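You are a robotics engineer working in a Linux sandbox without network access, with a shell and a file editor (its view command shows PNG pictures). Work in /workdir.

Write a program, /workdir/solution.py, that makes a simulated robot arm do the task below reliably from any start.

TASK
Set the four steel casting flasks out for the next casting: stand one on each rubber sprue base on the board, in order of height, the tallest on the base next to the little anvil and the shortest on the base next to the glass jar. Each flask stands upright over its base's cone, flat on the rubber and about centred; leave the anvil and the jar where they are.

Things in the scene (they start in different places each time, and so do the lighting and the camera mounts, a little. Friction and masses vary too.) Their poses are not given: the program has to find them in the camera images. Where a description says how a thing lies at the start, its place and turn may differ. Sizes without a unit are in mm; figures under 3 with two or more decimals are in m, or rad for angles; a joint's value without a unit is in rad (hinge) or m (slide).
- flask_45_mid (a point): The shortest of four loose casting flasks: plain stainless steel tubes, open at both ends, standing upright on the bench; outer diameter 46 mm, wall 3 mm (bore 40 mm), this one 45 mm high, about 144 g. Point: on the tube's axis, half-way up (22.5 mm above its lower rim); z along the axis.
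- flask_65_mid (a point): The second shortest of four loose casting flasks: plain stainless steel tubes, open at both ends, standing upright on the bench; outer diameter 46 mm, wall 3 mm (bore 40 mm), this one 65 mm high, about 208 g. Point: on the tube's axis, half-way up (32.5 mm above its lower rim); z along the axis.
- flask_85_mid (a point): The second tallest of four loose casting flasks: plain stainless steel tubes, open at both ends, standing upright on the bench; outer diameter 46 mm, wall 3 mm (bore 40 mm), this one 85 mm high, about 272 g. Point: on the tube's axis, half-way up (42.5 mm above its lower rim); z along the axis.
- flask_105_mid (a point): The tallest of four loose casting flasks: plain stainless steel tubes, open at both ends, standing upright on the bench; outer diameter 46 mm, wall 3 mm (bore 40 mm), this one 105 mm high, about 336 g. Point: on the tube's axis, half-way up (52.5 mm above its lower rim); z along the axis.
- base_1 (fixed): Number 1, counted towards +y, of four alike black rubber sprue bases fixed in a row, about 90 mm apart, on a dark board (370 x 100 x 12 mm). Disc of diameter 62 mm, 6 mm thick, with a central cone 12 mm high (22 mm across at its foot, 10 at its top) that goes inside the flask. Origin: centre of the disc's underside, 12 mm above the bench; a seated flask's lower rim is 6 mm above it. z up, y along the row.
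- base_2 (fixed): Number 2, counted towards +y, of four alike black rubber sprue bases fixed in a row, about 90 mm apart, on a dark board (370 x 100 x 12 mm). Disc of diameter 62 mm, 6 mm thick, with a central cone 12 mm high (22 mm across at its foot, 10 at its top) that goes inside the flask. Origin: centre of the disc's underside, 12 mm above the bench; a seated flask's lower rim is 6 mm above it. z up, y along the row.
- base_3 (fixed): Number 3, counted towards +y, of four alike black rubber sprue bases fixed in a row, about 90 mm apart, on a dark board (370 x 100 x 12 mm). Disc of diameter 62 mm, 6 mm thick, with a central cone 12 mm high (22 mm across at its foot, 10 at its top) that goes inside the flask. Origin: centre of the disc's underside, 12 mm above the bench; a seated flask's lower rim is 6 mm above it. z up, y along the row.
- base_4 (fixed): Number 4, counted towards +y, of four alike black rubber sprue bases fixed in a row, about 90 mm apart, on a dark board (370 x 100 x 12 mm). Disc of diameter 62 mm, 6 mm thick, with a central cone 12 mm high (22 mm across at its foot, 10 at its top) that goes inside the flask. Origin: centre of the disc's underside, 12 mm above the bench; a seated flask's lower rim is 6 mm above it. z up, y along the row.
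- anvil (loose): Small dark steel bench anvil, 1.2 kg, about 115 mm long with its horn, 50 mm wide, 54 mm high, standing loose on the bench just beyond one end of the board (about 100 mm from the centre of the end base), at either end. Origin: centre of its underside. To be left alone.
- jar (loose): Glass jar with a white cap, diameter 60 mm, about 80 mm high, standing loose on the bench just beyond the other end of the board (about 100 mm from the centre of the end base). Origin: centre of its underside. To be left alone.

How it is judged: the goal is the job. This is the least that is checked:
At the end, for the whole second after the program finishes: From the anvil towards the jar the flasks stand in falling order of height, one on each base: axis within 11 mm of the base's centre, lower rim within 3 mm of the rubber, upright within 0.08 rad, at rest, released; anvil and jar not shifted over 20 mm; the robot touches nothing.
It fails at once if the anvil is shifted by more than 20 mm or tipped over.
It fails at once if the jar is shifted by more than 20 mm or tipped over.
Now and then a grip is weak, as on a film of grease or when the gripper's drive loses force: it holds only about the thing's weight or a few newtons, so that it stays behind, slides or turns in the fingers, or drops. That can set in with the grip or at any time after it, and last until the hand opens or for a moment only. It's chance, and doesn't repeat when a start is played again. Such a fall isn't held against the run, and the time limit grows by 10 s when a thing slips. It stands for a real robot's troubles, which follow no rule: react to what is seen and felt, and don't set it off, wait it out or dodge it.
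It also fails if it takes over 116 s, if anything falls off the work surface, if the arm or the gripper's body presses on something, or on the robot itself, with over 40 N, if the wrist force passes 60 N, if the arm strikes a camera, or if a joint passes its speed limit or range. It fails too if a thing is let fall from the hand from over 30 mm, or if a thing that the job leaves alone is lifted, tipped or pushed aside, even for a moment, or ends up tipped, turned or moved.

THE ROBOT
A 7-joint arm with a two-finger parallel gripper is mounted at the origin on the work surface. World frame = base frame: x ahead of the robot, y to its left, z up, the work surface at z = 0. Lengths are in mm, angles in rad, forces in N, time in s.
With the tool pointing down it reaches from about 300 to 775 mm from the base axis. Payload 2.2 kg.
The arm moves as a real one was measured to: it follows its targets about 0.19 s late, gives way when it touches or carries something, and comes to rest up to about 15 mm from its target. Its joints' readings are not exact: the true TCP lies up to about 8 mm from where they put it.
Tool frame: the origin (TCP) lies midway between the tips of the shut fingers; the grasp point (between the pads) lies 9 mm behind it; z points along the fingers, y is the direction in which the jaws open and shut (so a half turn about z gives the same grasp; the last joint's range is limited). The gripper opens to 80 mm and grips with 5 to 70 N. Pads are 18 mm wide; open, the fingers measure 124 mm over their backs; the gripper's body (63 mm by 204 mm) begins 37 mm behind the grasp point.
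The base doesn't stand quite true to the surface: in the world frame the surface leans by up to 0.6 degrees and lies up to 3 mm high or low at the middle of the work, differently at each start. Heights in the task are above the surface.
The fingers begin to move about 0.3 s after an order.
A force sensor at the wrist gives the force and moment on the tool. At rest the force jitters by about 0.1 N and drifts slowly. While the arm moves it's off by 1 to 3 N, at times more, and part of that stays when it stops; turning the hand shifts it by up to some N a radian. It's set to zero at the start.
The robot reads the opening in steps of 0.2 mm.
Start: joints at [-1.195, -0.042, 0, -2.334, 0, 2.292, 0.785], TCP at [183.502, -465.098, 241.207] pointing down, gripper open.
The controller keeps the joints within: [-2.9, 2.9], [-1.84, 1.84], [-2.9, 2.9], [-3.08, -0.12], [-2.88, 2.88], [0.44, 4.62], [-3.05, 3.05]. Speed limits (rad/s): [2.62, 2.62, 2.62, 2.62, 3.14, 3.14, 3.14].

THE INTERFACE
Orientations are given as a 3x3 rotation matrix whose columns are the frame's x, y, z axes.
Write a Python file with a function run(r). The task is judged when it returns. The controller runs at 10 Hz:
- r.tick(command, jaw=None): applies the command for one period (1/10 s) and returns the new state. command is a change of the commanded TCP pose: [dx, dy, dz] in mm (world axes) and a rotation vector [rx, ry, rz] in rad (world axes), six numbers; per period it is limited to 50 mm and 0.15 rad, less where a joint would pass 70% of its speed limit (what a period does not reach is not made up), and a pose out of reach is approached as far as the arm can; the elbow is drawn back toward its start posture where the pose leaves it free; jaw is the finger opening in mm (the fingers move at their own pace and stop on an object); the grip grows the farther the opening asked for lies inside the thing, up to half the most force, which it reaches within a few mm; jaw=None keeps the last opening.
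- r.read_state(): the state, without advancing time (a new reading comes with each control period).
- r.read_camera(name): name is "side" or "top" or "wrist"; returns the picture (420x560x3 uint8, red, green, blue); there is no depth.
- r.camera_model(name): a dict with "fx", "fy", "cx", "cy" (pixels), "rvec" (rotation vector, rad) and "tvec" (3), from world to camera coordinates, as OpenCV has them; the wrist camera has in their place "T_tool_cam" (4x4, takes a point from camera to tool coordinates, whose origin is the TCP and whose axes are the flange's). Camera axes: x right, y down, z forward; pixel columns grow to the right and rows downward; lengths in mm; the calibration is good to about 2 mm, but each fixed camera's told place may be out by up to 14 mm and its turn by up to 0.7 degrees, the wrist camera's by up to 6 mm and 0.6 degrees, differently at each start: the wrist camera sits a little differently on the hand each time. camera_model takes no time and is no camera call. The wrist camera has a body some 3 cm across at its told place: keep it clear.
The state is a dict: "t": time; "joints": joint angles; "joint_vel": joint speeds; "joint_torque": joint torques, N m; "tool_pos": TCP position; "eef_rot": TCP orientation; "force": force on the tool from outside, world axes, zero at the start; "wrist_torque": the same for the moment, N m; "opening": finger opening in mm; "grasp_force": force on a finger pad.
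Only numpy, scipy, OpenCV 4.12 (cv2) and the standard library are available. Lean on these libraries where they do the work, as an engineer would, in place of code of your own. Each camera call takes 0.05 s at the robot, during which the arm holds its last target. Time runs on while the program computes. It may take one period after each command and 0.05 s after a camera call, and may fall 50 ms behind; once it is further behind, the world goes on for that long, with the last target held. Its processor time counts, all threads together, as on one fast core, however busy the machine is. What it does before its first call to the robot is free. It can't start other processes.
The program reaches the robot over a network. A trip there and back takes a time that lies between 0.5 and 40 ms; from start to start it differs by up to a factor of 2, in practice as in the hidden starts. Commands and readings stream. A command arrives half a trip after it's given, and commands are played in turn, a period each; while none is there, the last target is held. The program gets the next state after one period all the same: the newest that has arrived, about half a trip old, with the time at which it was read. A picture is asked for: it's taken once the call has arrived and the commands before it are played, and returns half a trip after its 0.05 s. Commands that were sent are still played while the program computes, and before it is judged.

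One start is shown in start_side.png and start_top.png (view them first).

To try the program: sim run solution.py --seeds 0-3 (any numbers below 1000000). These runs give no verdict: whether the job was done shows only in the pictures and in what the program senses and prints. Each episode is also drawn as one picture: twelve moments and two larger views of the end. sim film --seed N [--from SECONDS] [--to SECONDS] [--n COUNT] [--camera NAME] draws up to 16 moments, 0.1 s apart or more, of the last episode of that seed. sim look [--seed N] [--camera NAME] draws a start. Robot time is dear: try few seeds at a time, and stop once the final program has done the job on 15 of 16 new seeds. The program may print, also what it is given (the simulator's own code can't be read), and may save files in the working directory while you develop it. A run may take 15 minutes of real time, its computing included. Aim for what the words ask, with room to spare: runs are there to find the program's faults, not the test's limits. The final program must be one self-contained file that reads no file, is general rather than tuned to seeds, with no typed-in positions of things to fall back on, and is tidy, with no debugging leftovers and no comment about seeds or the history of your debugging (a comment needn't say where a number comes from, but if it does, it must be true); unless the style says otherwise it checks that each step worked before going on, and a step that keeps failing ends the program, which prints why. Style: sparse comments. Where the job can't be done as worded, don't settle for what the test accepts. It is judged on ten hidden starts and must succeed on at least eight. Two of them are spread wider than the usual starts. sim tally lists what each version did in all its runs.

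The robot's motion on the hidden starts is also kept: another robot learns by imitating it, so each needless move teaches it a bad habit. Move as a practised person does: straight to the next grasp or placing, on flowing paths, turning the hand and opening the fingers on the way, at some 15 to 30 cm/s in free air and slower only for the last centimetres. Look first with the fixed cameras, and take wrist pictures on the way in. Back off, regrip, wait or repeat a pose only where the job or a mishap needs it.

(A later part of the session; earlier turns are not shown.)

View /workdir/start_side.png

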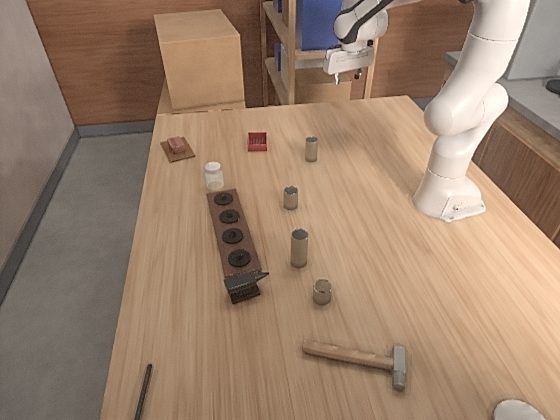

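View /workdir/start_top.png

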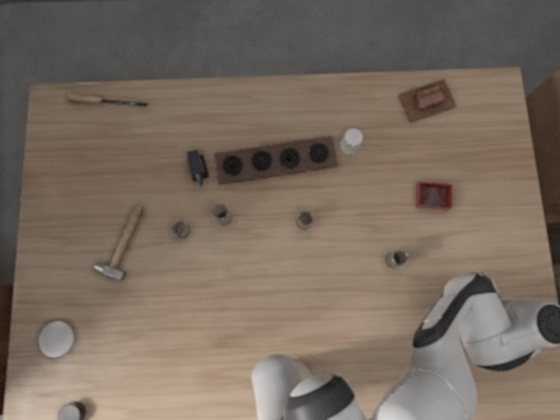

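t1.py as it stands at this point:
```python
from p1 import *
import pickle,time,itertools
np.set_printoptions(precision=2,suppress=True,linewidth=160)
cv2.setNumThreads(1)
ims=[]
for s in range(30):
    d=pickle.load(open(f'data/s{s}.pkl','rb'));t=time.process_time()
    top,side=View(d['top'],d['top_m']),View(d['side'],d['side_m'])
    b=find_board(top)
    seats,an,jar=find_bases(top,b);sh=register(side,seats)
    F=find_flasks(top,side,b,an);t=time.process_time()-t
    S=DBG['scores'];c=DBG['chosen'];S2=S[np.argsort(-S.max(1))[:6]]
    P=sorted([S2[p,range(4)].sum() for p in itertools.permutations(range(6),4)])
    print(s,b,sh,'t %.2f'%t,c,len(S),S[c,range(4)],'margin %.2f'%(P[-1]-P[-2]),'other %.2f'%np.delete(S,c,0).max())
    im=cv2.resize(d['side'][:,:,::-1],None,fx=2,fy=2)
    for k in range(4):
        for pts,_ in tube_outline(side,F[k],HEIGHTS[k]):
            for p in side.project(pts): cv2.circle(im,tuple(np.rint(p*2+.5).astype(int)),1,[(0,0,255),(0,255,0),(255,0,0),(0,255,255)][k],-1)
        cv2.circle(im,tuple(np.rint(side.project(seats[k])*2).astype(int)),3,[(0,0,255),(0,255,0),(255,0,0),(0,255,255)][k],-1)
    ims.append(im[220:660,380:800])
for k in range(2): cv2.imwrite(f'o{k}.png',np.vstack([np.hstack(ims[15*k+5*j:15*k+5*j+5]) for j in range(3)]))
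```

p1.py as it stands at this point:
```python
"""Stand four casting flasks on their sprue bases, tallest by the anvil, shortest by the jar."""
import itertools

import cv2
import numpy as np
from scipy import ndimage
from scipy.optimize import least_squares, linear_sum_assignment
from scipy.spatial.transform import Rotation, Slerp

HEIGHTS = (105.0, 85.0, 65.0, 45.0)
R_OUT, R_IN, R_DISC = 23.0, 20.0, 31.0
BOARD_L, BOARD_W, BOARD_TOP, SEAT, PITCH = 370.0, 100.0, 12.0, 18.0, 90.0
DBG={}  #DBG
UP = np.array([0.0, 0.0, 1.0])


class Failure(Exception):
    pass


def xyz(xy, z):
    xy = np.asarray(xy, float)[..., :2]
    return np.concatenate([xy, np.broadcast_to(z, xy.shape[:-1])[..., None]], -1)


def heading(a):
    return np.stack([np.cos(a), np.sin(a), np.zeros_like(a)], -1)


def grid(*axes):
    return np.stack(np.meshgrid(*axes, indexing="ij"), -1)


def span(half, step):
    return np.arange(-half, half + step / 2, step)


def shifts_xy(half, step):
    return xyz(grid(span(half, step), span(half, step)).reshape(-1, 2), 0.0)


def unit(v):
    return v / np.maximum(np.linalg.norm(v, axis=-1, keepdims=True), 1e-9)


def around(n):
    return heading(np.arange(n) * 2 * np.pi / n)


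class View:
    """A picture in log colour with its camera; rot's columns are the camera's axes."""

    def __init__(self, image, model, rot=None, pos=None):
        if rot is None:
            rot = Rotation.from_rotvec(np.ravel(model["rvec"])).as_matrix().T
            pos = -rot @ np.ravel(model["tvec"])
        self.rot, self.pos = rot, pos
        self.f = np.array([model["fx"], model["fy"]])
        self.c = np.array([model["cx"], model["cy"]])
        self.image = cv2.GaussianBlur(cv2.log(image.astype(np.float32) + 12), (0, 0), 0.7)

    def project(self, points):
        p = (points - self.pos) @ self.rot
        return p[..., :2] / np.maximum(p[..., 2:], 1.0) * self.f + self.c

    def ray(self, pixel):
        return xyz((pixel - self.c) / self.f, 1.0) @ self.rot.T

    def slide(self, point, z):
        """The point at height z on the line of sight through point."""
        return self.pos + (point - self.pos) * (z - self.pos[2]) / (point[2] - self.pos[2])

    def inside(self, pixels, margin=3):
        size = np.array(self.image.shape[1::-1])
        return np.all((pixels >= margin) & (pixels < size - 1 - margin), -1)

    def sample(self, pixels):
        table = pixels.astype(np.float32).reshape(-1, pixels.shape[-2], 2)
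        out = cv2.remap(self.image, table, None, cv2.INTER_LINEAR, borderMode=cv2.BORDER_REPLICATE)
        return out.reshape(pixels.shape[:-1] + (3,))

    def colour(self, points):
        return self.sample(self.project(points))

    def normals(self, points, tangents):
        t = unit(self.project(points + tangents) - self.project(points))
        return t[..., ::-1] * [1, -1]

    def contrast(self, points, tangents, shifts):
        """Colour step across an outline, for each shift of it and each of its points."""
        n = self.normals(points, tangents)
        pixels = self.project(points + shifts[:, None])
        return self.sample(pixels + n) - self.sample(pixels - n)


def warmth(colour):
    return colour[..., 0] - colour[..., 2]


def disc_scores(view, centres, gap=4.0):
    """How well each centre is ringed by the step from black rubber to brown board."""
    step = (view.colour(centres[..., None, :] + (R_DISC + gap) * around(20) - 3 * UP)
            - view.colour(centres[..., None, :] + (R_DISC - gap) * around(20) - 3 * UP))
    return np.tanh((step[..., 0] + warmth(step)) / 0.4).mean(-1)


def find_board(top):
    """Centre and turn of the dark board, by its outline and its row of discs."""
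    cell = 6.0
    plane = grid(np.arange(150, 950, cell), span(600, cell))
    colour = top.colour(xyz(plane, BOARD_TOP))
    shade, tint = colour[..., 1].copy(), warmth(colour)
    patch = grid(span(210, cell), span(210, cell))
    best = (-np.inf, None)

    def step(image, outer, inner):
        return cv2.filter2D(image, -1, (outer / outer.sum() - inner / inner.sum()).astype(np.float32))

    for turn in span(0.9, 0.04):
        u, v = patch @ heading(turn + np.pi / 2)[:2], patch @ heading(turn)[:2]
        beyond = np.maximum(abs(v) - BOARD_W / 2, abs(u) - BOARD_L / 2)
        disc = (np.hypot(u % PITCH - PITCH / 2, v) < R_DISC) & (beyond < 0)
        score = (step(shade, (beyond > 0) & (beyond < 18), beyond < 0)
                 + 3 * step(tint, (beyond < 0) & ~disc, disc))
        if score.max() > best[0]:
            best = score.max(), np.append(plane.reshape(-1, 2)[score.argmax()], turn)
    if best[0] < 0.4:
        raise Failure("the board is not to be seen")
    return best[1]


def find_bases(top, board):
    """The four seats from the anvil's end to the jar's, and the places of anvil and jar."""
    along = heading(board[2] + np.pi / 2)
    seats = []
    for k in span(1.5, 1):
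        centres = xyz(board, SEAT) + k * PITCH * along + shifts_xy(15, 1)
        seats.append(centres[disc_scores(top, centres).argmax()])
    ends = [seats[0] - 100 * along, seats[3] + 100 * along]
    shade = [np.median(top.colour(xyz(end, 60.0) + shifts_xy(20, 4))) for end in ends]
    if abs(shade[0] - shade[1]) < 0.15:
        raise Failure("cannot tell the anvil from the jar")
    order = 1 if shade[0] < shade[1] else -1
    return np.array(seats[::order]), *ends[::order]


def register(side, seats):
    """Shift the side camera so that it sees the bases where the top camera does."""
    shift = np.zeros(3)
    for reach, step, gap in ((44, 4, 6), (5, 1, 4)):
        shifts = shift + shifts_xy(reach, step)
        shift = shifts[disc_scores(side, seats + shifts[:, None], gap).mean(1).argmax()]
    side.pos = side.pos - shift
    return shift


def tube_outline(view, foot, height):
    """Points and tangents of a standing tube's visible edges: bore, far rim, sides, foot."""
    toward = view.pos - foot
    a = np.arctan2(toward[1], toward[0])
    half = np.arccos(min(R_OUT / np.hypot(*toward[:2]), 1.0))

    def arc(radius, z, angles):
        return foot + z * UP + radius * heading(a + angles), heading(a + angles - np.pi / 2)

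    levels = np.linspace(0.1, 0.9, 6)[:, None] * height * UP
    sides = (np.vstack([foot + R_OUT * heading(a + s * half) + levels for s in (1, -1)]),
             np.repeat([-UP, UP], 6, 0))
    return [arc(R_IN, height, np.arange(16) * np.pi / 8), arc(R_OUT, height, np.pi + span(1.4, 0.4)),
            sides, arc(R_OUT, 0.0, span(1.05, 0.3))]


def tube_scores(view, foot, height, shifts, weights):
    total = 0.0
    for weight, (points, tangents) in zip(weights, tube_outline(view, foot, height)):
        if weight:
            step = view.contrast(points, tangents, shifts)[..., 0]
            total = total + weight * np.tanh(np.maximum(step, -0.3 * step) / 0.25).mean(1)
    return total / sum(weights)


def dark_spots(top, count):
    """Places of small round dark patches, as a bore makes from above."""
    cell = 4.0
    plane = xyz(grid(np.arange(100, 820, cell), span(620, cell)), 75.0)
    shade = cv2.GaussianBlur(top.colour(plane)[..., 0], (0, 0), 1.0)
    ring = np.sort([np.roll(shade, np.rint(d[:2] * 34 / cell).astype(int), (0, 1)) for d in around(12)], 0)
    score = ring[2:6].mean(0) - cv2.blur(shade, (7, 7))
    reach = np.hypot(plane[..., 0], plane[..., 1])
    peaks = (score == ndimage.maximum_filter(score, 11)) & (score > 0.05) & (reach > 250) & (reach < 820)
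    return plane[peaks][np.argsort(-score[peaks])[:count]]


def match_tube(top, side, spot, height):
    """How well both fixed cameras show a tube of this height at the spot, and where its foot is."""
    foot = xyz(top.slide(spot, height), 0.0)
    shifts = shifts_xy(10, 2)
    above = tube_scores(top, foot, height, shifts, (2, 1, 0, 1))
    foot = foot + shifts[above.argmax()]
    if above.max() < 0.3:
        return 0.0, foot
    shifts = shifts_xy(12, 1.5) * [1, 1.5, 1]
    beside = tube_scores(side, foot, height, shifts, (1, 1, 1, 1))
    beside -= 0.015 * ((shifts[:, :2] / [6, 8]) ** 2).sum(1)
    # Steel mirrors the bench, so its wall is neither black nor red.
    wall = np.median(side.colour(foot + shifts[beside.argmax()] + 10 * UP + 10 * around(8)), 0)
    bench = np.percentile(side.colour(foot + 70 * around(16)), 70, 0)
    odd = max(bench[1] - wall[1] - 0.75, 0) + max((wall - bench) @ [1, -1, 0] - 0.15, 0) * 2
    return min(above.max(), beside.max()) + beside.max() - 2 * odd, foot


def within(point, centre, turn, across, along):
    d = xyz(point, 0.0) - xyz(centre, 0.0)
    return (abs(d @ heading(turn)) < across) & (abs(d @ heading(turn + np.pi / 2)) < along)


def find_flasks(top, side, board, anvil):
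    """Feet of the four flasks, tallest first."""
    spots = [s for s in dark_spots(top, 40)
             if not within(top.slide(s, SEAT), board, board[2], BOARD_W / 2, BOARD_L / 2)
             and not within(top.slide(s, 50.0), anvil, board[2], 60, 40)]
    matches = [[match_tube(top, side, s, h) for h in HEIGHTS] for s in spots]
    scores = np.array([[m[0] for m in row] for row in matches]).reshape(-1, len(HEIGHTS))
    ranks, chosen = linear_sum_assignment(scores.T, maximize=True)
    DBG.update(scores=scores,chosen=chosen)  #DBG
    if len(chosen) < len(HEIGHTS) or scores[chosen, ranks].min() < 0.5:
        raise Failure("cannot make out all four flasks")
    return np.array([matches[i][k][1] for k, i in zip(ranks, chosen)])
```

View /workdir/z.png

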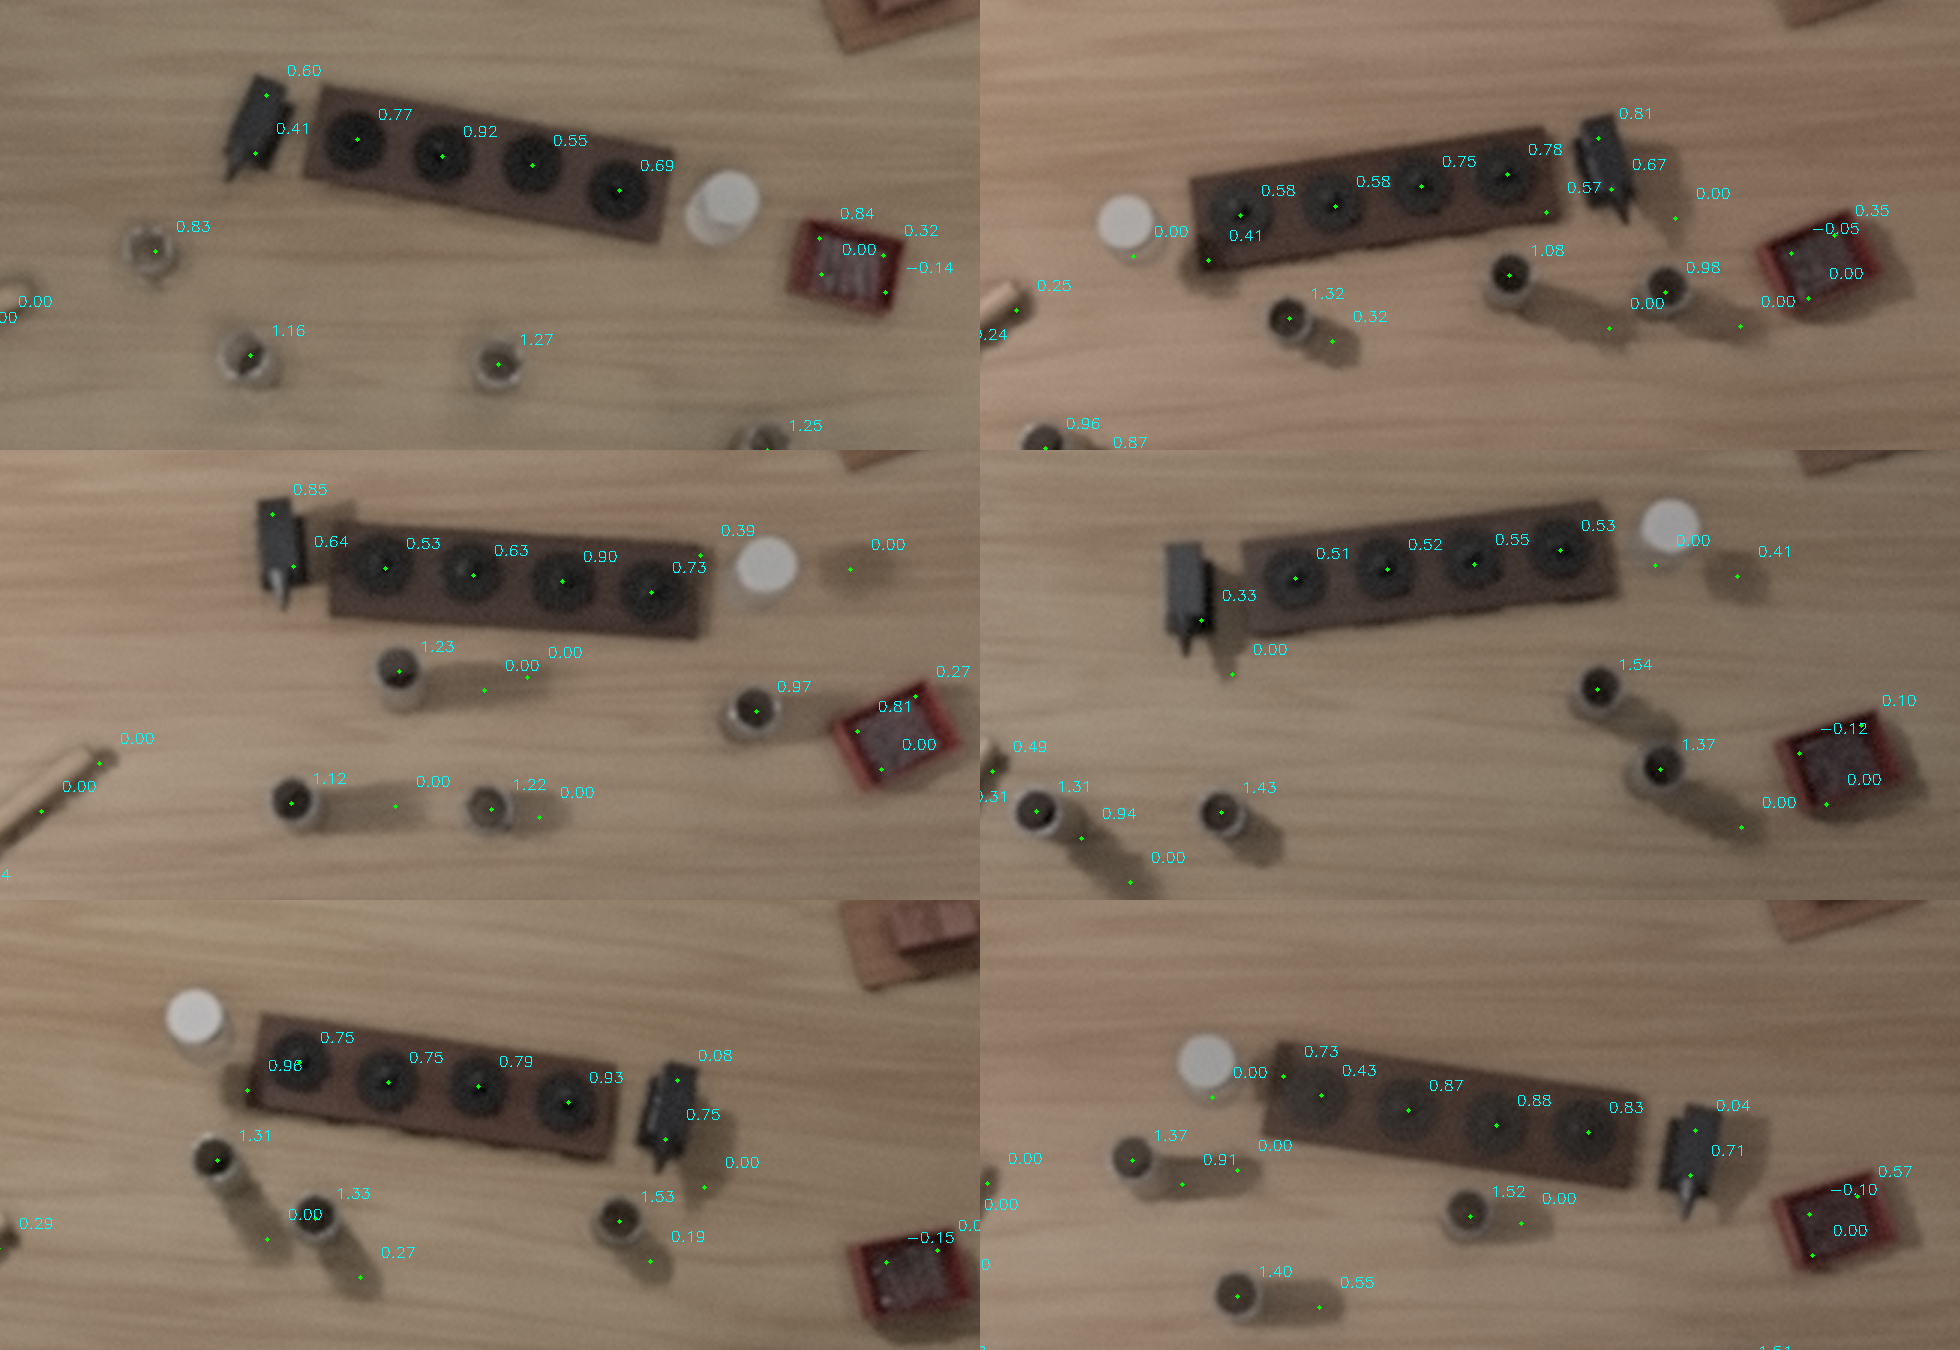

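```bash
cd /workdir; python3 - <<'E'
s=open('p1.py').read()
a=s.index('def dark_spots');b=s.index('def match_tube')
s=s[:a]+'''def dark_spots(top, count):
    """Places of small round patches darker and greyer than the wood, as a tube is from above."""
    cell = 4.0
    plane = xyz(grid(np.arange(100, 820, cell), span(620, cell)), 75.0)
    colour = cv2.GaussianBlur(top.colour(plane), (0, 0), 1.0)
    shade, red = colour[..., 0] + warmth(colour), colour[..., 0] - colour[..., 1]
    ring = np.sort([np.roll(shade, np.rint(d[:2] * 34 / cell).astype(int), (0, 1)) for d in around(12)], 0)
    score = ring[2:6].mean(0) - cv2.blur(shade, (7, 7))
    reach = np.hypot(plane[..., 0], plane[..., 1])
    peaks = ((score == ndimage.maximum_filter(score, 19)) & (score > 0.05) & (reach > 250) & (reach < 820)
             & (cv2.blur(red, (7, 7)) < np.median(red) + 0.1))
    return plane[peaks][np.argsort(-score[peaks])[:count]]


'''+s[b:]
s=s.replace("above.max() < 0.3","above.max() < 0.2").replace("BOARD_W / 2, BOARD_L / 2)\n             and not within(top.slide(s, 50.0), anvil, board[2], 60, 40)]","BOARD_W / 2 + 3, BOARD_L / 2 + 80)\n             and not within(top.slide(s, 50.0), anvil, board[2], 60, 40)]")
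s=s.replace("return min(above.max(), beside.max()) + beside.max() - 2 * odd","return 0.5 * min(above.max(), beside.max()) + 1.5 * beside.max() - 2 * odd")
s=s.replace("""        if weight:
            step = view.contrast(points, tangents, shifts)[..., 0]""","""        if weight:
            step = view.contrast(points, tangents, shifts)[..., 0]""")
open('p1.py','w').write(s)
E
OMP_NUM_THREADS=1 python3 t1.py
cat p1.py > probe.py; cat >> probe.py <<'E'

import pickle
def run(r):
    top,side=[View(r.read_camera(n),r.camera_model(n)) for n in ('top','side')]
    b=find_board(top);seats,an,jar=find_bases(top,b);sh=register(side,seats);F=find_flasks(top,side,b,an)
    st=r.read_state();L=[];P=[]
    cur=np.append(st['tool_pos'],np.arctan2(st['eef_rot'][1,0],st['eef_rot'][0,0]))
    def pic():
        a=r.read_state();im=r.read_camera('wrist');P.append((a,im,r.read_state()))
    def go(p,yaw,n,hold=0,pics=(),jaw=None):
        nonlocal cur
        a=cur.copy();g=np.append(p,yaw)
        for i in range(1,n+hold+1):
            u=min(i/n,1);q=a+(g-a)*(3*u*u-2*u**3);d=q-cur;cur=q
            s=r.tick([*d[:3],0,0,d[3]],jaw);L.append((cur,s))
            if i in pics: pic()
    pic()
    y=b[2]-np.pi/2
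    go(xyz(F[0]+sh/2,180),y,25,8,(20,23,25,33))
    go(xyz(F[0]+sh/2,125),y,8,8,(5,8,16))
    go(xyz(seats[1],190),y,12,6,(18,),jaw=46)
    go(xyz(seats[1],100),y,10,8,(6,18),jaw=46)
    go(xyz(seats[1],105),y,1,8)
    go(xyz(seats[1]+[3,3,0],105),y,1,8,(9,),jaw=0)
    pickle.dump(dict(L=L,P=P,F=F,seats=seats,sh=sh,m=r.camera_model('wrist')),open('data/probe.pkl','wb'))
E
sim run probe.py --seeds 0; cat > t3.py <<'E'
import pickle,numpy as np,cv2
from scipy.spatial.transform import Rotation as Ro
np.set_printoptions(precision=1,suppress=True,linewidth=200)
d=pickle.load(open('data/probe.pkl','rb'))
for c,s in d['L']: print('%.3f'%s['t'],c[:3],s['tool_pos']-c[:3],s['eef_rot'][:2,2]*1000,'%.0f'%(1000*(np.arctan2(s['eef_rot'][1,0],s['eef_rot'][0,0])-c[3])),s['force'],'%.1f'%s['opening'])
print([(a['t'],b['t']) for a,_,b in d['P']])
I=[p[1][:,:,::-1] for p in d['P']]
cv2.imwrite('w.png',np.vstack([np.hstack(I[i:i+3]) for i in (0,3,6,9)]))
E
python3 t3.py
```

View /workdir/w.png

```text
0 [660.    48.    -0.18] [-13.  13.   0.] t 0.25 [0 2 1 6] 14 [1.23 1.27 1.18 1.37] margin 0.65 other 0.24
1 [630.   156.     0.18] [ 11. -15.   0.] t 0.29 [4 5 1 3] 17 [1.52 1.51 1.63 1.53] margin 0.87 other 0.65
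2 [654.     6.    -0.18] [ 2. 21.  0.] t 0.30 [7 0 1 3] 21 [1.46 1.12 1.15 1.52] margin 0.66 other 0.56
3 [672.   -66.     0.02] [-1.  7.  0.] t 0.30 [1 4 0 7] 20 [1.5  1.53 1.3  1.55] margin 0.72 other 0.62
4 [666.   -60.    -0.18] [15. 10.  0.] t 0.30 [4 1 3 5] 18 [1.16 1.44 1.39 1.41] margin 0.65 other 0.76
5 [648.   30.   -0.1] [5. 9. 0.] t 0.27 [2 5 0 1] 15 [1.54 1.51 1.29 1.51] margin 0.61 other 0.67
6 [666.     0.    -0.06] [ 2. 10.  0.] t 0.28 [1 2 8 5] 16 [1.47 1.41 1.26 1.36] margin 0.75 other 0.52
7 [678.    0.   -0.1] [4. 6. 0.] t 0.29 [6 1 3 4] 16 [1.46 1.62 1.55 1.55] margin 1.19 other 0.36
8 [612.   144.     0.14] [-9. -9.  0.] t 0.28 [2 1 5 6] 15 [1.4  1.28 1.37 1.23] margin 0.91 other 0.28
9 [618.   30.    0.1] [-6. 29.  0.] t 0.33 [2 0 3 1] 21 [0.96 1.08 0.98 1.32] margin 0.48 other 0.50
10 [654.   -42.    -0.14] [ 2. 21.  0.] t 0.27 [1 4 6 3] 15 [1.12 1.08 1.28 1.03] margin 0.47 other 0.56
11 [588.   -90.    -0.18] [32. -5.  0.] t 0.29 [6 0 3 4] 17 [1.28 1.16 1.24 1.25] margin 0.68 other 0.57
12 [660.    18.    -0.14] [ 6. -7.  0.] t 0.32 [4 0 5 2] 22 [1.24 1.16 1.32 1.22] margin 0.69 other 0.54
13 [582.  120.   -0.1] [-21. -14.   0.] t 0.30 [7 1 2 3] 18 [1.29 1.38 1.34 1.31] margin 0.83 other 0.51
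14 [660.   -12.     0.14] [ 13. -12.   0.] t 0.29 [1 4 0 3] 17 [1.31 1.36 1.57 1.47] margin 0.96 other 0.56
15 [564.   -12.    -0.18] [-3.  9.  0.] t 0.29 [4 0 5 1] 19 [1.16 1.26 1.26 1.17] margin 0.57 other 0.60
16 [612.     6.    -0.06] [19. -3.  0.] t 0.29 [5 0 2 3] 16 [1.46 1.31 1.33 1.56] margin 0.80 other 0.61
17 [ 594.   -144.     -0.06] [ 14. -27.   0.] t 0.27 [4 3 1 6] 16 [1.4  1.43 1.43 1.2 ] margin 0.68 other 0.51
18 [672.    30.    -0.18] [-1. 14.  0.] t 0.31 [1 0 3 2] 21 [1.5  1.   1.41 1.33] margin 0.52 other 0.60
19 [630.   114.    -0.18] [  6. -12.   0.] t 0.27 [2 6 0 1] 16 [1.29 1.24 1.43 1.61] margin 0.76 other 0.51
20 [594.   102.     0.02] [14.  8.  0.] t 0.30 [1 2 0 7] 20 [1.05 1.17 1.09 1.14] margin 0.54 other 0.54
21 [600.   -54.    -0.18] [-25.   3.   0.] t 0.29 [5 3 4 2] 20 [1.4  1.44 1.6  1.61] margin 0.96 other 0.56
22 [612.    54.     0.06] [-2.  8.  0.] t 0.26 [2 1 3 5] 14 [1.33 1.25 1.38 1.26] margin 0.58 other 0.68
23 [660.   -48.    -0.14] [1. 9. 0.] t 0.27 [4 1 2 5] 18 [1.46 1.39 1.45 1.45] margin 0.87 other 0.50
24 [672.   -36.     0.02] [ 19. -26.   0.] t 0.28 [6 1 3 7] 18 [1.09 1.31 1.47 1.28] margin 0.76 other 0.39
25 [630.    36.    -0.06] [10. 13.  0.] t 0.27 [4 0 2 3] 18 [1.4  1.46 1.44 1.3 ] margin 0.74 other 0.56
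26 [552.    90.     0.06] [24. 10.  0.] t 0.27 [0 2 3 5] 17 [1.43 1.58 1.45 1.58] margin 0.96 other 0.54
27 [678.    36.    -0.06] [-23.  11.   0.] t 0.23 [5 2 3 6] 14 [1.41 1.43 1.04 1.33] margin 0.70 other 0.34
28 [642.   -30.    -0.18] [-1. -9.  0.] t 0.25 [4 3 5 7] 13 [1.29 1.42 1.35 0.86] margin 0.54 other 0.34
29 [660.  -72.   -0.1] [-1. 20.  0.] t 0.27 [2 0 3 5] 20 [1.23 1.12 0.97 1.22] margin 0.65 other 0.41
seed 0: ran (13.17 s, 0.27 s of it while the program computed)
  peaks (forces smoothed over 0.04 s; joint_speed as a share of its limit): {'wrist_N': 1.62, 'joint_speed': 0.35}
seed 0 drawn, picture: /workdir/pics/film_31_0.png
1 run
0.617 [ 184.7 -462.3  240.7] [-1.4 -2.3  0.3] [-0.3  0.7] 3 [ 0.1 -0.2  0.1] 80.5
0.717 [ 188.6 -455.7  239.8] [-5.3 -8.9  1. ] [-0.3  0.8] 10 [-0.1 -0.2  0. ] 80.5
0.817 [ 194.9 -445.   238.5] [-11.6 -18.7   1.6] [-1.   2.5] 23 [-1.1 -0.4  0.5] 80.5
0.917 [ 203.4 -430.8  236.8] [-18.  -29.5   1. ] [-3.2  7.5] 35 [-0.9 -1.1 -1. ] 80.5
1.017 [ 213.8 -413.4  234.6] [-22.7 -39.4  -0. ] [-6.9 14.9] 46 [ 0.6 -0.5 -0.4] 80.5
1.117 [ 225.8 -393.1  232.1] [-25.9 -47.4  -0.4] [-11.6  21.7] 56 [-1.3  0.2 -0.2] 80.5
1.217 [ 239.3 -370.4  229.3] [-28.  -54.2   0.2] [-16.2  24.2] 66 [ 1.2  0.  -1.4] 80.5
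1.317 [ 254.1 -345.6  226.2] [-29.6 -59.6   1.3] [-19.4  24.4] 75 [-2.1 -0.5 -0.9] 80.5
1.417 [ 269.8 -319.1  222.9] [-30.7 -63.6   2.4] [-20.6  24.5] 82 [-0.8 -0.4 -1.8] 80.5
1.517 [ 286.4 -291.3  219.5] [-31.8 -66.3   3.3] [-21.2  24.3] 88 [ 1.1  1.4 -0.5] 80.5
1.617 [ 303.5 -262.5  215.9] [-32.8 -68.    4.1] [-21.8  23.8] 92 [-0.4  1.3  1.2] 80.5
1.717 [ 320.9 -233.2  212.3] [-33.6 -68.8   4.8] [-22.3  22.8] 95 [ 1.2  2.1 -0.3] 80.5
1.817 [ 338.5 -203.7  208.6] [-34.4 -68.7   5.3] [-22.9  21. ] 97 [-0.1  0.4 -1.5] 80.5
1.917 [ 355.9 -174.3  205. ] [-35.  -67.9   5.8] [-23.5  18.4] 98 [ 2.4 -0.3  0.8] 80.5
2.017 [ 373.1 -145.5  201.5] [-35.5 -66.5   6.2] [-23.8  14.9] 98 [ 1.  -0.6  0.2] 80.5
2.117 [ 389.6 -117.7  198. ] [-36.  -64.5   6.8] [-23.7  10.4] 96 [-0.2 -0.7  1.5] 80.5
2.217 [405.4 -91.2 194.7] [-37.1 -62.1   8.3] [-22.3   2.6] 94 [-0.7 -1.7  0.7] 80.5
2.317 [420.1 -66.4 191.7] [-39.1 -58.9   8.9] [-20.3  -7.2] 90 [0.  2.1 2.6] 80.5
2.417 [433.6 -43.7 188.8] [-40.2 -54.6   8.9] [-17.3 -12.3] 83 [ 1.5  0.4 -0.2] 80.5
2.517 [445.7 -23.4 186.3] [-39.3 -49.2   8.9] [-13.1 -10.3] 74 [-0.3 -0.7 -0.8] 80.5
2.708 [456.   -6.  184.2] [-27.  -26.3   6.6] [-11.   -6.9] 46 [ 1.7  2.2 -1.4] 80.5
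2.808 [464.5   8.2 182.4] [-28.5 -29.6   6. ] [-12.8  -3.1] 47 [ 1.4 -0.7 -0.8] 80.5
2.908 [470.8  18.8 181.1] [-27.5 -31.1   5.6] [-13.5  -3.8] 41 [ 1.7 -1.8 -0.6] 80.5
3.100 [474.8  25.5 180.3] [-17.3 -15.1   3.3] [-14.5  -2.4] 22 [2.7 1.5 0.4] 80.5
3.200 [476.1  27.8 180. ] [-14.6  -9.6   2. ] [-16.    0.6] 19 [ 1.  -1.  -0.4] 80.5
3.400 [476.1  27.8 180. ] [-9.4 -1.9  0.5] [-16.6   2.7] 9 [ 1.1 -0.8  0.1] 80.5
3.500 [476.1  27.8 180. ] [-8.3 -1.   0.1] [-16.9   3.8] 7 [ 1.4 -0.1 -0.4] 80.5
3.600 [476.1  27.8 180. ] [-7.9 -1.4 -0. ] [-17.    4.5] 5 [ 0.9 -0.5 -0.7] 80.5
3.700 [476.1  27.8 180. ] [-7.8 -2.  -0. ] [-17.    4.7] 4 [ 1.2 -0.8 -0.3] 80.5
3.800 [476.1  27.8 180. ] [-7.8 -2.1  0. ] [-16.9   4.8] 4 [ 1.2 -0.7 -0.4] 80.5
3.900 [476.1  27.8 180. ] [-7.8 -2.   0. ] [-16.9   4.9] 4 [ 1.3 -0.9 -0.6] 80.5
4.000 [476.1  27.8 180. ] [-7.8 -1.8  0. ] [-16.8   5. ] 4 [ 0.9 -0.4 -0.4] 80.5
4.100 [476.1  27.8 180. ] [-7.8 -1.7  0.1] [-16.8   5.1] 5 [ 1.1 -0.7 -0.3] 80.5
4.292 [476.1  27.8 177.6] [-7.8 -1.6  2.5] [-16.7   5.2] 5 [ 1.1 -0.5 -0.4] 80.5
4.392 [476.1  27.8 171.4] [-7.8 -1.5  8.6] [-17.    5.3] 5 [ 1.  -0.4 -0.3] 80.5
4.492 [476.1  27.8 162.6] [-7.7 -1.6 16.4] [-17.   5.] 5 [ 1.3 -0.3 -0.1] 80.5
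4.592 [476.1  27.8 152.5] [-6.8 -1.8 23.2] [-15.8   4.3] 5 [ 1.7 -0.7 -0.4] 80.5
4.692 [476.1  27.8 142.4] [-5.7 -1.8 27. ] [-15.   4.] 5 [ 0.8 -1.7  0.7] 80.5
4.892 [476.1  27.8 133.6] [-4.7 -1.7 16.6] [-18.3   6.1] 4 [ 1.8 -1.  -0.1] 80.5
4.992 [476.1  27.8 127.4] [-4.7 -1.6 15.5] [-21.2   8. ] 4 [ 2.3 -0.8 -0.1] 80.5
5.092 [476.1  27.8 125. ] [-4.2 -1.8 12. ] [-20.8   7.8] 4 [ 0.9 -0.6 -1.1] 80.5
5.283 [476.1  27.8 125. ] [-4.  -1.6  2.7] [-22.    8.5] 4 [ 1.8 -1.2 -0.9] 80.5
5.383 [476.1  27.8 125. ] [-4.1 -1.3  0.6] [-23.   9.] 4 [ 1.4 -0.3 -0.4] 80.5
5.483 [476.1  27.8 125. ] [-4.1 -1.5  0.2] [-22.8   8.2] 4 [ 1.4 -0.8 -0. ] 80.5
5.583 [476.1  27.8 125. ] [-4.  -1.6  0.1] [-22.5   7. ] 4 [ 1.3 -0.8 -0. ] 80.5
5.683 [476.1  27.8 125. ] [-4.  -1.6 -0.1] [-22.3   5.8] 5 [ 1.6 -0.6  0.1] 80.5
5.783 [476.1  27.8 125. ] [-4.  -1.7 -0.2] [-22.3   4.5] 5 [ 1.4 -1.  -0.1] 80.5
5.883 [476.1  27.8 125. ] [-4.  -1.8 -0.3] [-22.2   3.3] 5 [ 1.5 -0.8 -0. ] 80.5
5.983 [476.1  27.8 125. ] [-4.  -1.9 -0.4] [-22.2   2.1] 6 [ 1.5 -0.7 -0.1] 80.5
6.175 [479.6  27.2 126.3] [-7.4 -1.5 -1.9] [-22.1   0.1] 6 [ 1.4 -0.6 -0.2] 80.5
6.275 [489.1  25.8 129.8] [-17.   -0.1  -5.5] [-22.   -0.5] 6 [ 1.2 -0.5 -0.4] 80.5
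6.375 [503.6  23.5 135.2] [-29.9   1.6  -9.9] [-19.2  -1.2] 5 [ 1.2 -0.7 -1. ] 80.5
6.475 [521.7  20.8 141.9] [-41.2   3.3 -12.6] [-7.1 -1.4] 3 [-0.3 -0.6 -0.3] 77.8
6.575 [542.3  17.6 149.5] [-49.7   5.  -14.1] [ 6.3 -0.9] -1 [-0.5 -1.3 -0.4] 68.8
6.675 [564.   14.2 157.5] [-55.9   6.2 -14.6] [12.1 -0.3] -7 [ 1.3 -1.2  0.4] 59.0
6.775 [585.8  10.9 165.5] [-58.9   7.  -14.1] [14.9  0.7] -11 [ 0.6 -1.2 -0.6] 49.3
6.875 [606.4   7.7 173.1] [-58.8   7.  -13. ] [16.2  1.9] -13 [ 2.3 -1.3  1.8] 46.4
6.975 [624.5   5.  179.8] [-55.7   6.4 -11.5] [16.5  3.4] -14 [ 1.7 -0.8  0.9] 46.1
7.075 [638.9   2.7 185.2] [-49.6   5.3  -9.4] [16.1  4.7] -14 [ 1.6 -0.8  1.2] 45.9
7.175 [648.5   1.3 188.7] [-40.5   3.8  -6.9] [15.2  5.7] -15 [1.  0.  0.9] 45.9
7.275 [651.9   0.7 190. ] [-28.1   1.8  -3.7] [14.   6.3] -15 [ 1.6 -1.4 -0.7] 45.9
7.375 [651.9   0.7 190. ] [-16.2   0.1  -1.2] [12.7  6.3] -15 [ 2.7 -0.6  0.2] 45.9
7.475 [651.9   0.7 190. ] [-9.  -0.8 -0.9] [11.3  5.9] -14 [ 1.8 -0.3  0.1] 45.9
7.575 [651.9   0.7 190. ] [-5.9 -0.9 -1.7] [9.7 4.9] -13 [ 2.  -0.4 -0.7] 45.9
7.675 [651.9   0.7 190. ] [-4.8 -0.8 -2.5] [8.5 3.5] -12 [ 1.2 -0.5 -0.4] 45.9
7.775 [651.9   0.7 190. ] [-4.6 -0.7 -2.6] [8.1 1.8] -12 [ 1.5 -0.3 -0.3] 45.9
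7.875 [651.9   0.7 190. ] [-4.4 -0.7 -2.4] [8.  0.1] -11 [ 1.6 -0.2 -0.2] 45.9
8.075 [651.9   0.7 187.5] [-4.3 -1.1  0.2] [ 8.1 -2.8] -10 [ 1.7 -0.3 -0.2] 45.9
8.175 [651.9   0.7 180.6] [-4.3 -1.2  6.9] [ 8.  -3.6] -10 [ 1.4 -0.3  0. ] 45.9
8.275 [651.9   0.7 170.6] [-4.6 -1.4 15.8] [ 6.2 -4.6] -9 [ 1.6 -0.6  0.3] 45.9
8.375 [651.9   0.7 158.3] [-5.5 -1.6 24.1] [ 0.1 -5.6] -9 [ 1.  -1.7  0.3] 45.9
8.475 [651.9   0.7 145. ] [-7.1 -1.7 29.9] [-10.8  -6.2] -9 [ 0.3 -1.1  0.8] 45.9
8.575 [651.9   0.7 131.7] [-7.3 -1.6 32.6] [-16.6  -6.2] -9 [ 1.6 -1.2 -1. ] 45.9
8.767 [651.9   0.7 119.4] [-6.5 -1.5 19.5] [-21.   -5.1] -9 [ 3.2 -0.7 -1.3] 45.9
8.867 [651.9   0.7 109.4] [-6.6 -1.5 19.7] [-23.   -4.5] -9 [ 0.7 -0.7 -1.4] 45.9
8.967 [651.9   0.7 102.5] [-6.2 -1.5 18.6] [-22.2  -4.4] -9 [ 0.7 -2.1  1. ] 45.9
9.067 [651.9   0.7 100. ] [-6.1 -1.6 13.1] [-21.7  -4.5] -9 [ 0.6 -1.4  0.1] 45.9
9.167 [651.9   0.7 100. ] [-6.2 -1.6  5.5] [-22.2  -4.8] -8 [ 1.8 -0.9 -0.7] 45.9
9.267 [651.9   0.7 100. ] [-6.5 -1.6  0.5] [-23.   -5.4] -8 [ 2.  -0.8 -0.5] 45.9
9.367 [651.9   0.7 100. ] [-6.6 -1.8 -1.4] [-23.2  -6.3] -7 [ 1.8 -0.6 -0.7] 45.9
9.467 [651.9   0.7 100. ] [-6.4 -1.8 -1.4] [-22.6  -7.2] -7 [ 1.5 -0.8 -0.4] 45.9
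9.567 [651.9   0.7 100. ] [-6.3 -1.8 -1.4] [-22.3  -7.5] -7 [ 1.6 -0.7 -0.2] 45.9
9.667 [651.9   0.7 100. ] [-6.3 -1.8 -1.4] [-22.2  -7.6] -7 [ 1.3 -0.9 -0.2] 45.9
9.767 [651.9   0.7 100. ] [-6.3 -1.8 -1.4] [-22.2  -7.6] -7 [ 1.2 -0.7 -0.2] 45.9
9.867 [651.9   0.7 100. ] [-6.3 -1.8 -1.4] [-22.2  -7.6] -7 [ 1.4 -0.9 -0.5] 45.9
10.067 [651.9   0.7 105. ] [-6.3 -1.8 -6.5] [-22.2  -7.6] -7 [ 1.4 -0.9 -0.2] 45.9
10.167 [651.9   0.7 105. ] [-6.2 -1.8 -6.4] [-22.   -7.6] -7 [ 1.1 -0.5 -0.4] 45.9
10.267 [651.9   0.7 105. ] [-5.5 -1.8 -5.8] [-20.5  -7.4] -7 [ 1.1 -0.9 -0.5] 45.9
10.367 [651.9   0.7 105. ] [-4.9 -1.8 -5.2] [-19.2  -7.2] -7 [ 1.3 -1.1 -0.2] 45.9
10.467 [651.9   0.7 105. ] [-4.7 -1.8 -5. ] [-18.7  -7.2] -7 [ 1.6 -0.5 -0. ] 45.9
10.567 [651.9   0.7 105. ] [-4.7 -1.8 -5. ] [-18.7  -7.2] -7 [ 1.3 -0.8 -0.2] 45.9
10.667 [651.9   0.7 105. ] [-4.7 -1.8 -5.1] [-18.7  -7.2] -7 [ 1.5 -0.6 -0.1] 45.9
10.767 [651.9   0.7 105. ] [-4.7 -1.8 -5.1] [-18.8  -7.2] -7 [ 1.3 -0.6 -0. ] 45.9
10.867 [651.9   0.7 105. ] [-4.7 -1.8 -5.1] [-18.8  -7.2] -7 [ 1.4 -0.6 -0.1] 45.9
10.967 [654.9   3.7 105. ] [-7.7 -4.8 -5.1] [-18.9  -7.2] -7 [ 1.3 -0.5 -0.1] 45.9
11.067 [654.9   3.7 105. ] [-7.4 -4.5 -4.9] [-18.3  -7.2] -6 [ 1.5 -0.8 -0.6] 45.9
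11.167 [654.9   3.7 105. ] [-6.4 -3.2 -4. ] [-16.   -6.9] -5 [ 0.5 -0.4 -0.6] 45.9
11.267 [654.9   3.7 105. ] [-5.6 -2.  -3.3] [-14.3  -6.7] -4 [ 1.  -0.7 -0. ] 43.3
11.367 [654.9   3.7 105. ] [-5.4 -1.5 -3.1] [-13.8  -6.8] -4 [ 0.9 -0.7 -0.3] 34.4
11.467 [654.9   3.7 105. ] [-5.4 -1.5 -3.1] [-13.8  -7. ] -4 [ 1.  -0.7 -0.7] 24.5
11.567 [654.9   3.7 105. ] [-5.4 -1.7 -3.1] [-13.8  -7.1] -5 [ 1.1 -0.6 -0.4] 14.5
11.667 [654.9   3.7 105. ] [-5.4 -1.9 -3.1] [-13.8  -7.2] -5 [ 1.1 -0.9 -0.2] 4.5
11.767 [654.9   3.7 105. ] [-5.4 -1.9 -3.1] [-13.9  -7.2] -6 [ 1.3 -0.8 -0.4] 0.5
[(0.425, 0.5167), (2.5167, 2.6083), (2.9083, 3.0), (3.2, 3.3), (4.1, 4.1917), (4.6917, 4.7917), (5.0917, 5.1833), (5.9833, 6.075), (7.875, 7.975), (8.575, 8.6667), (9.8667, 9.9667), (11.7667, 11.8583)]
```

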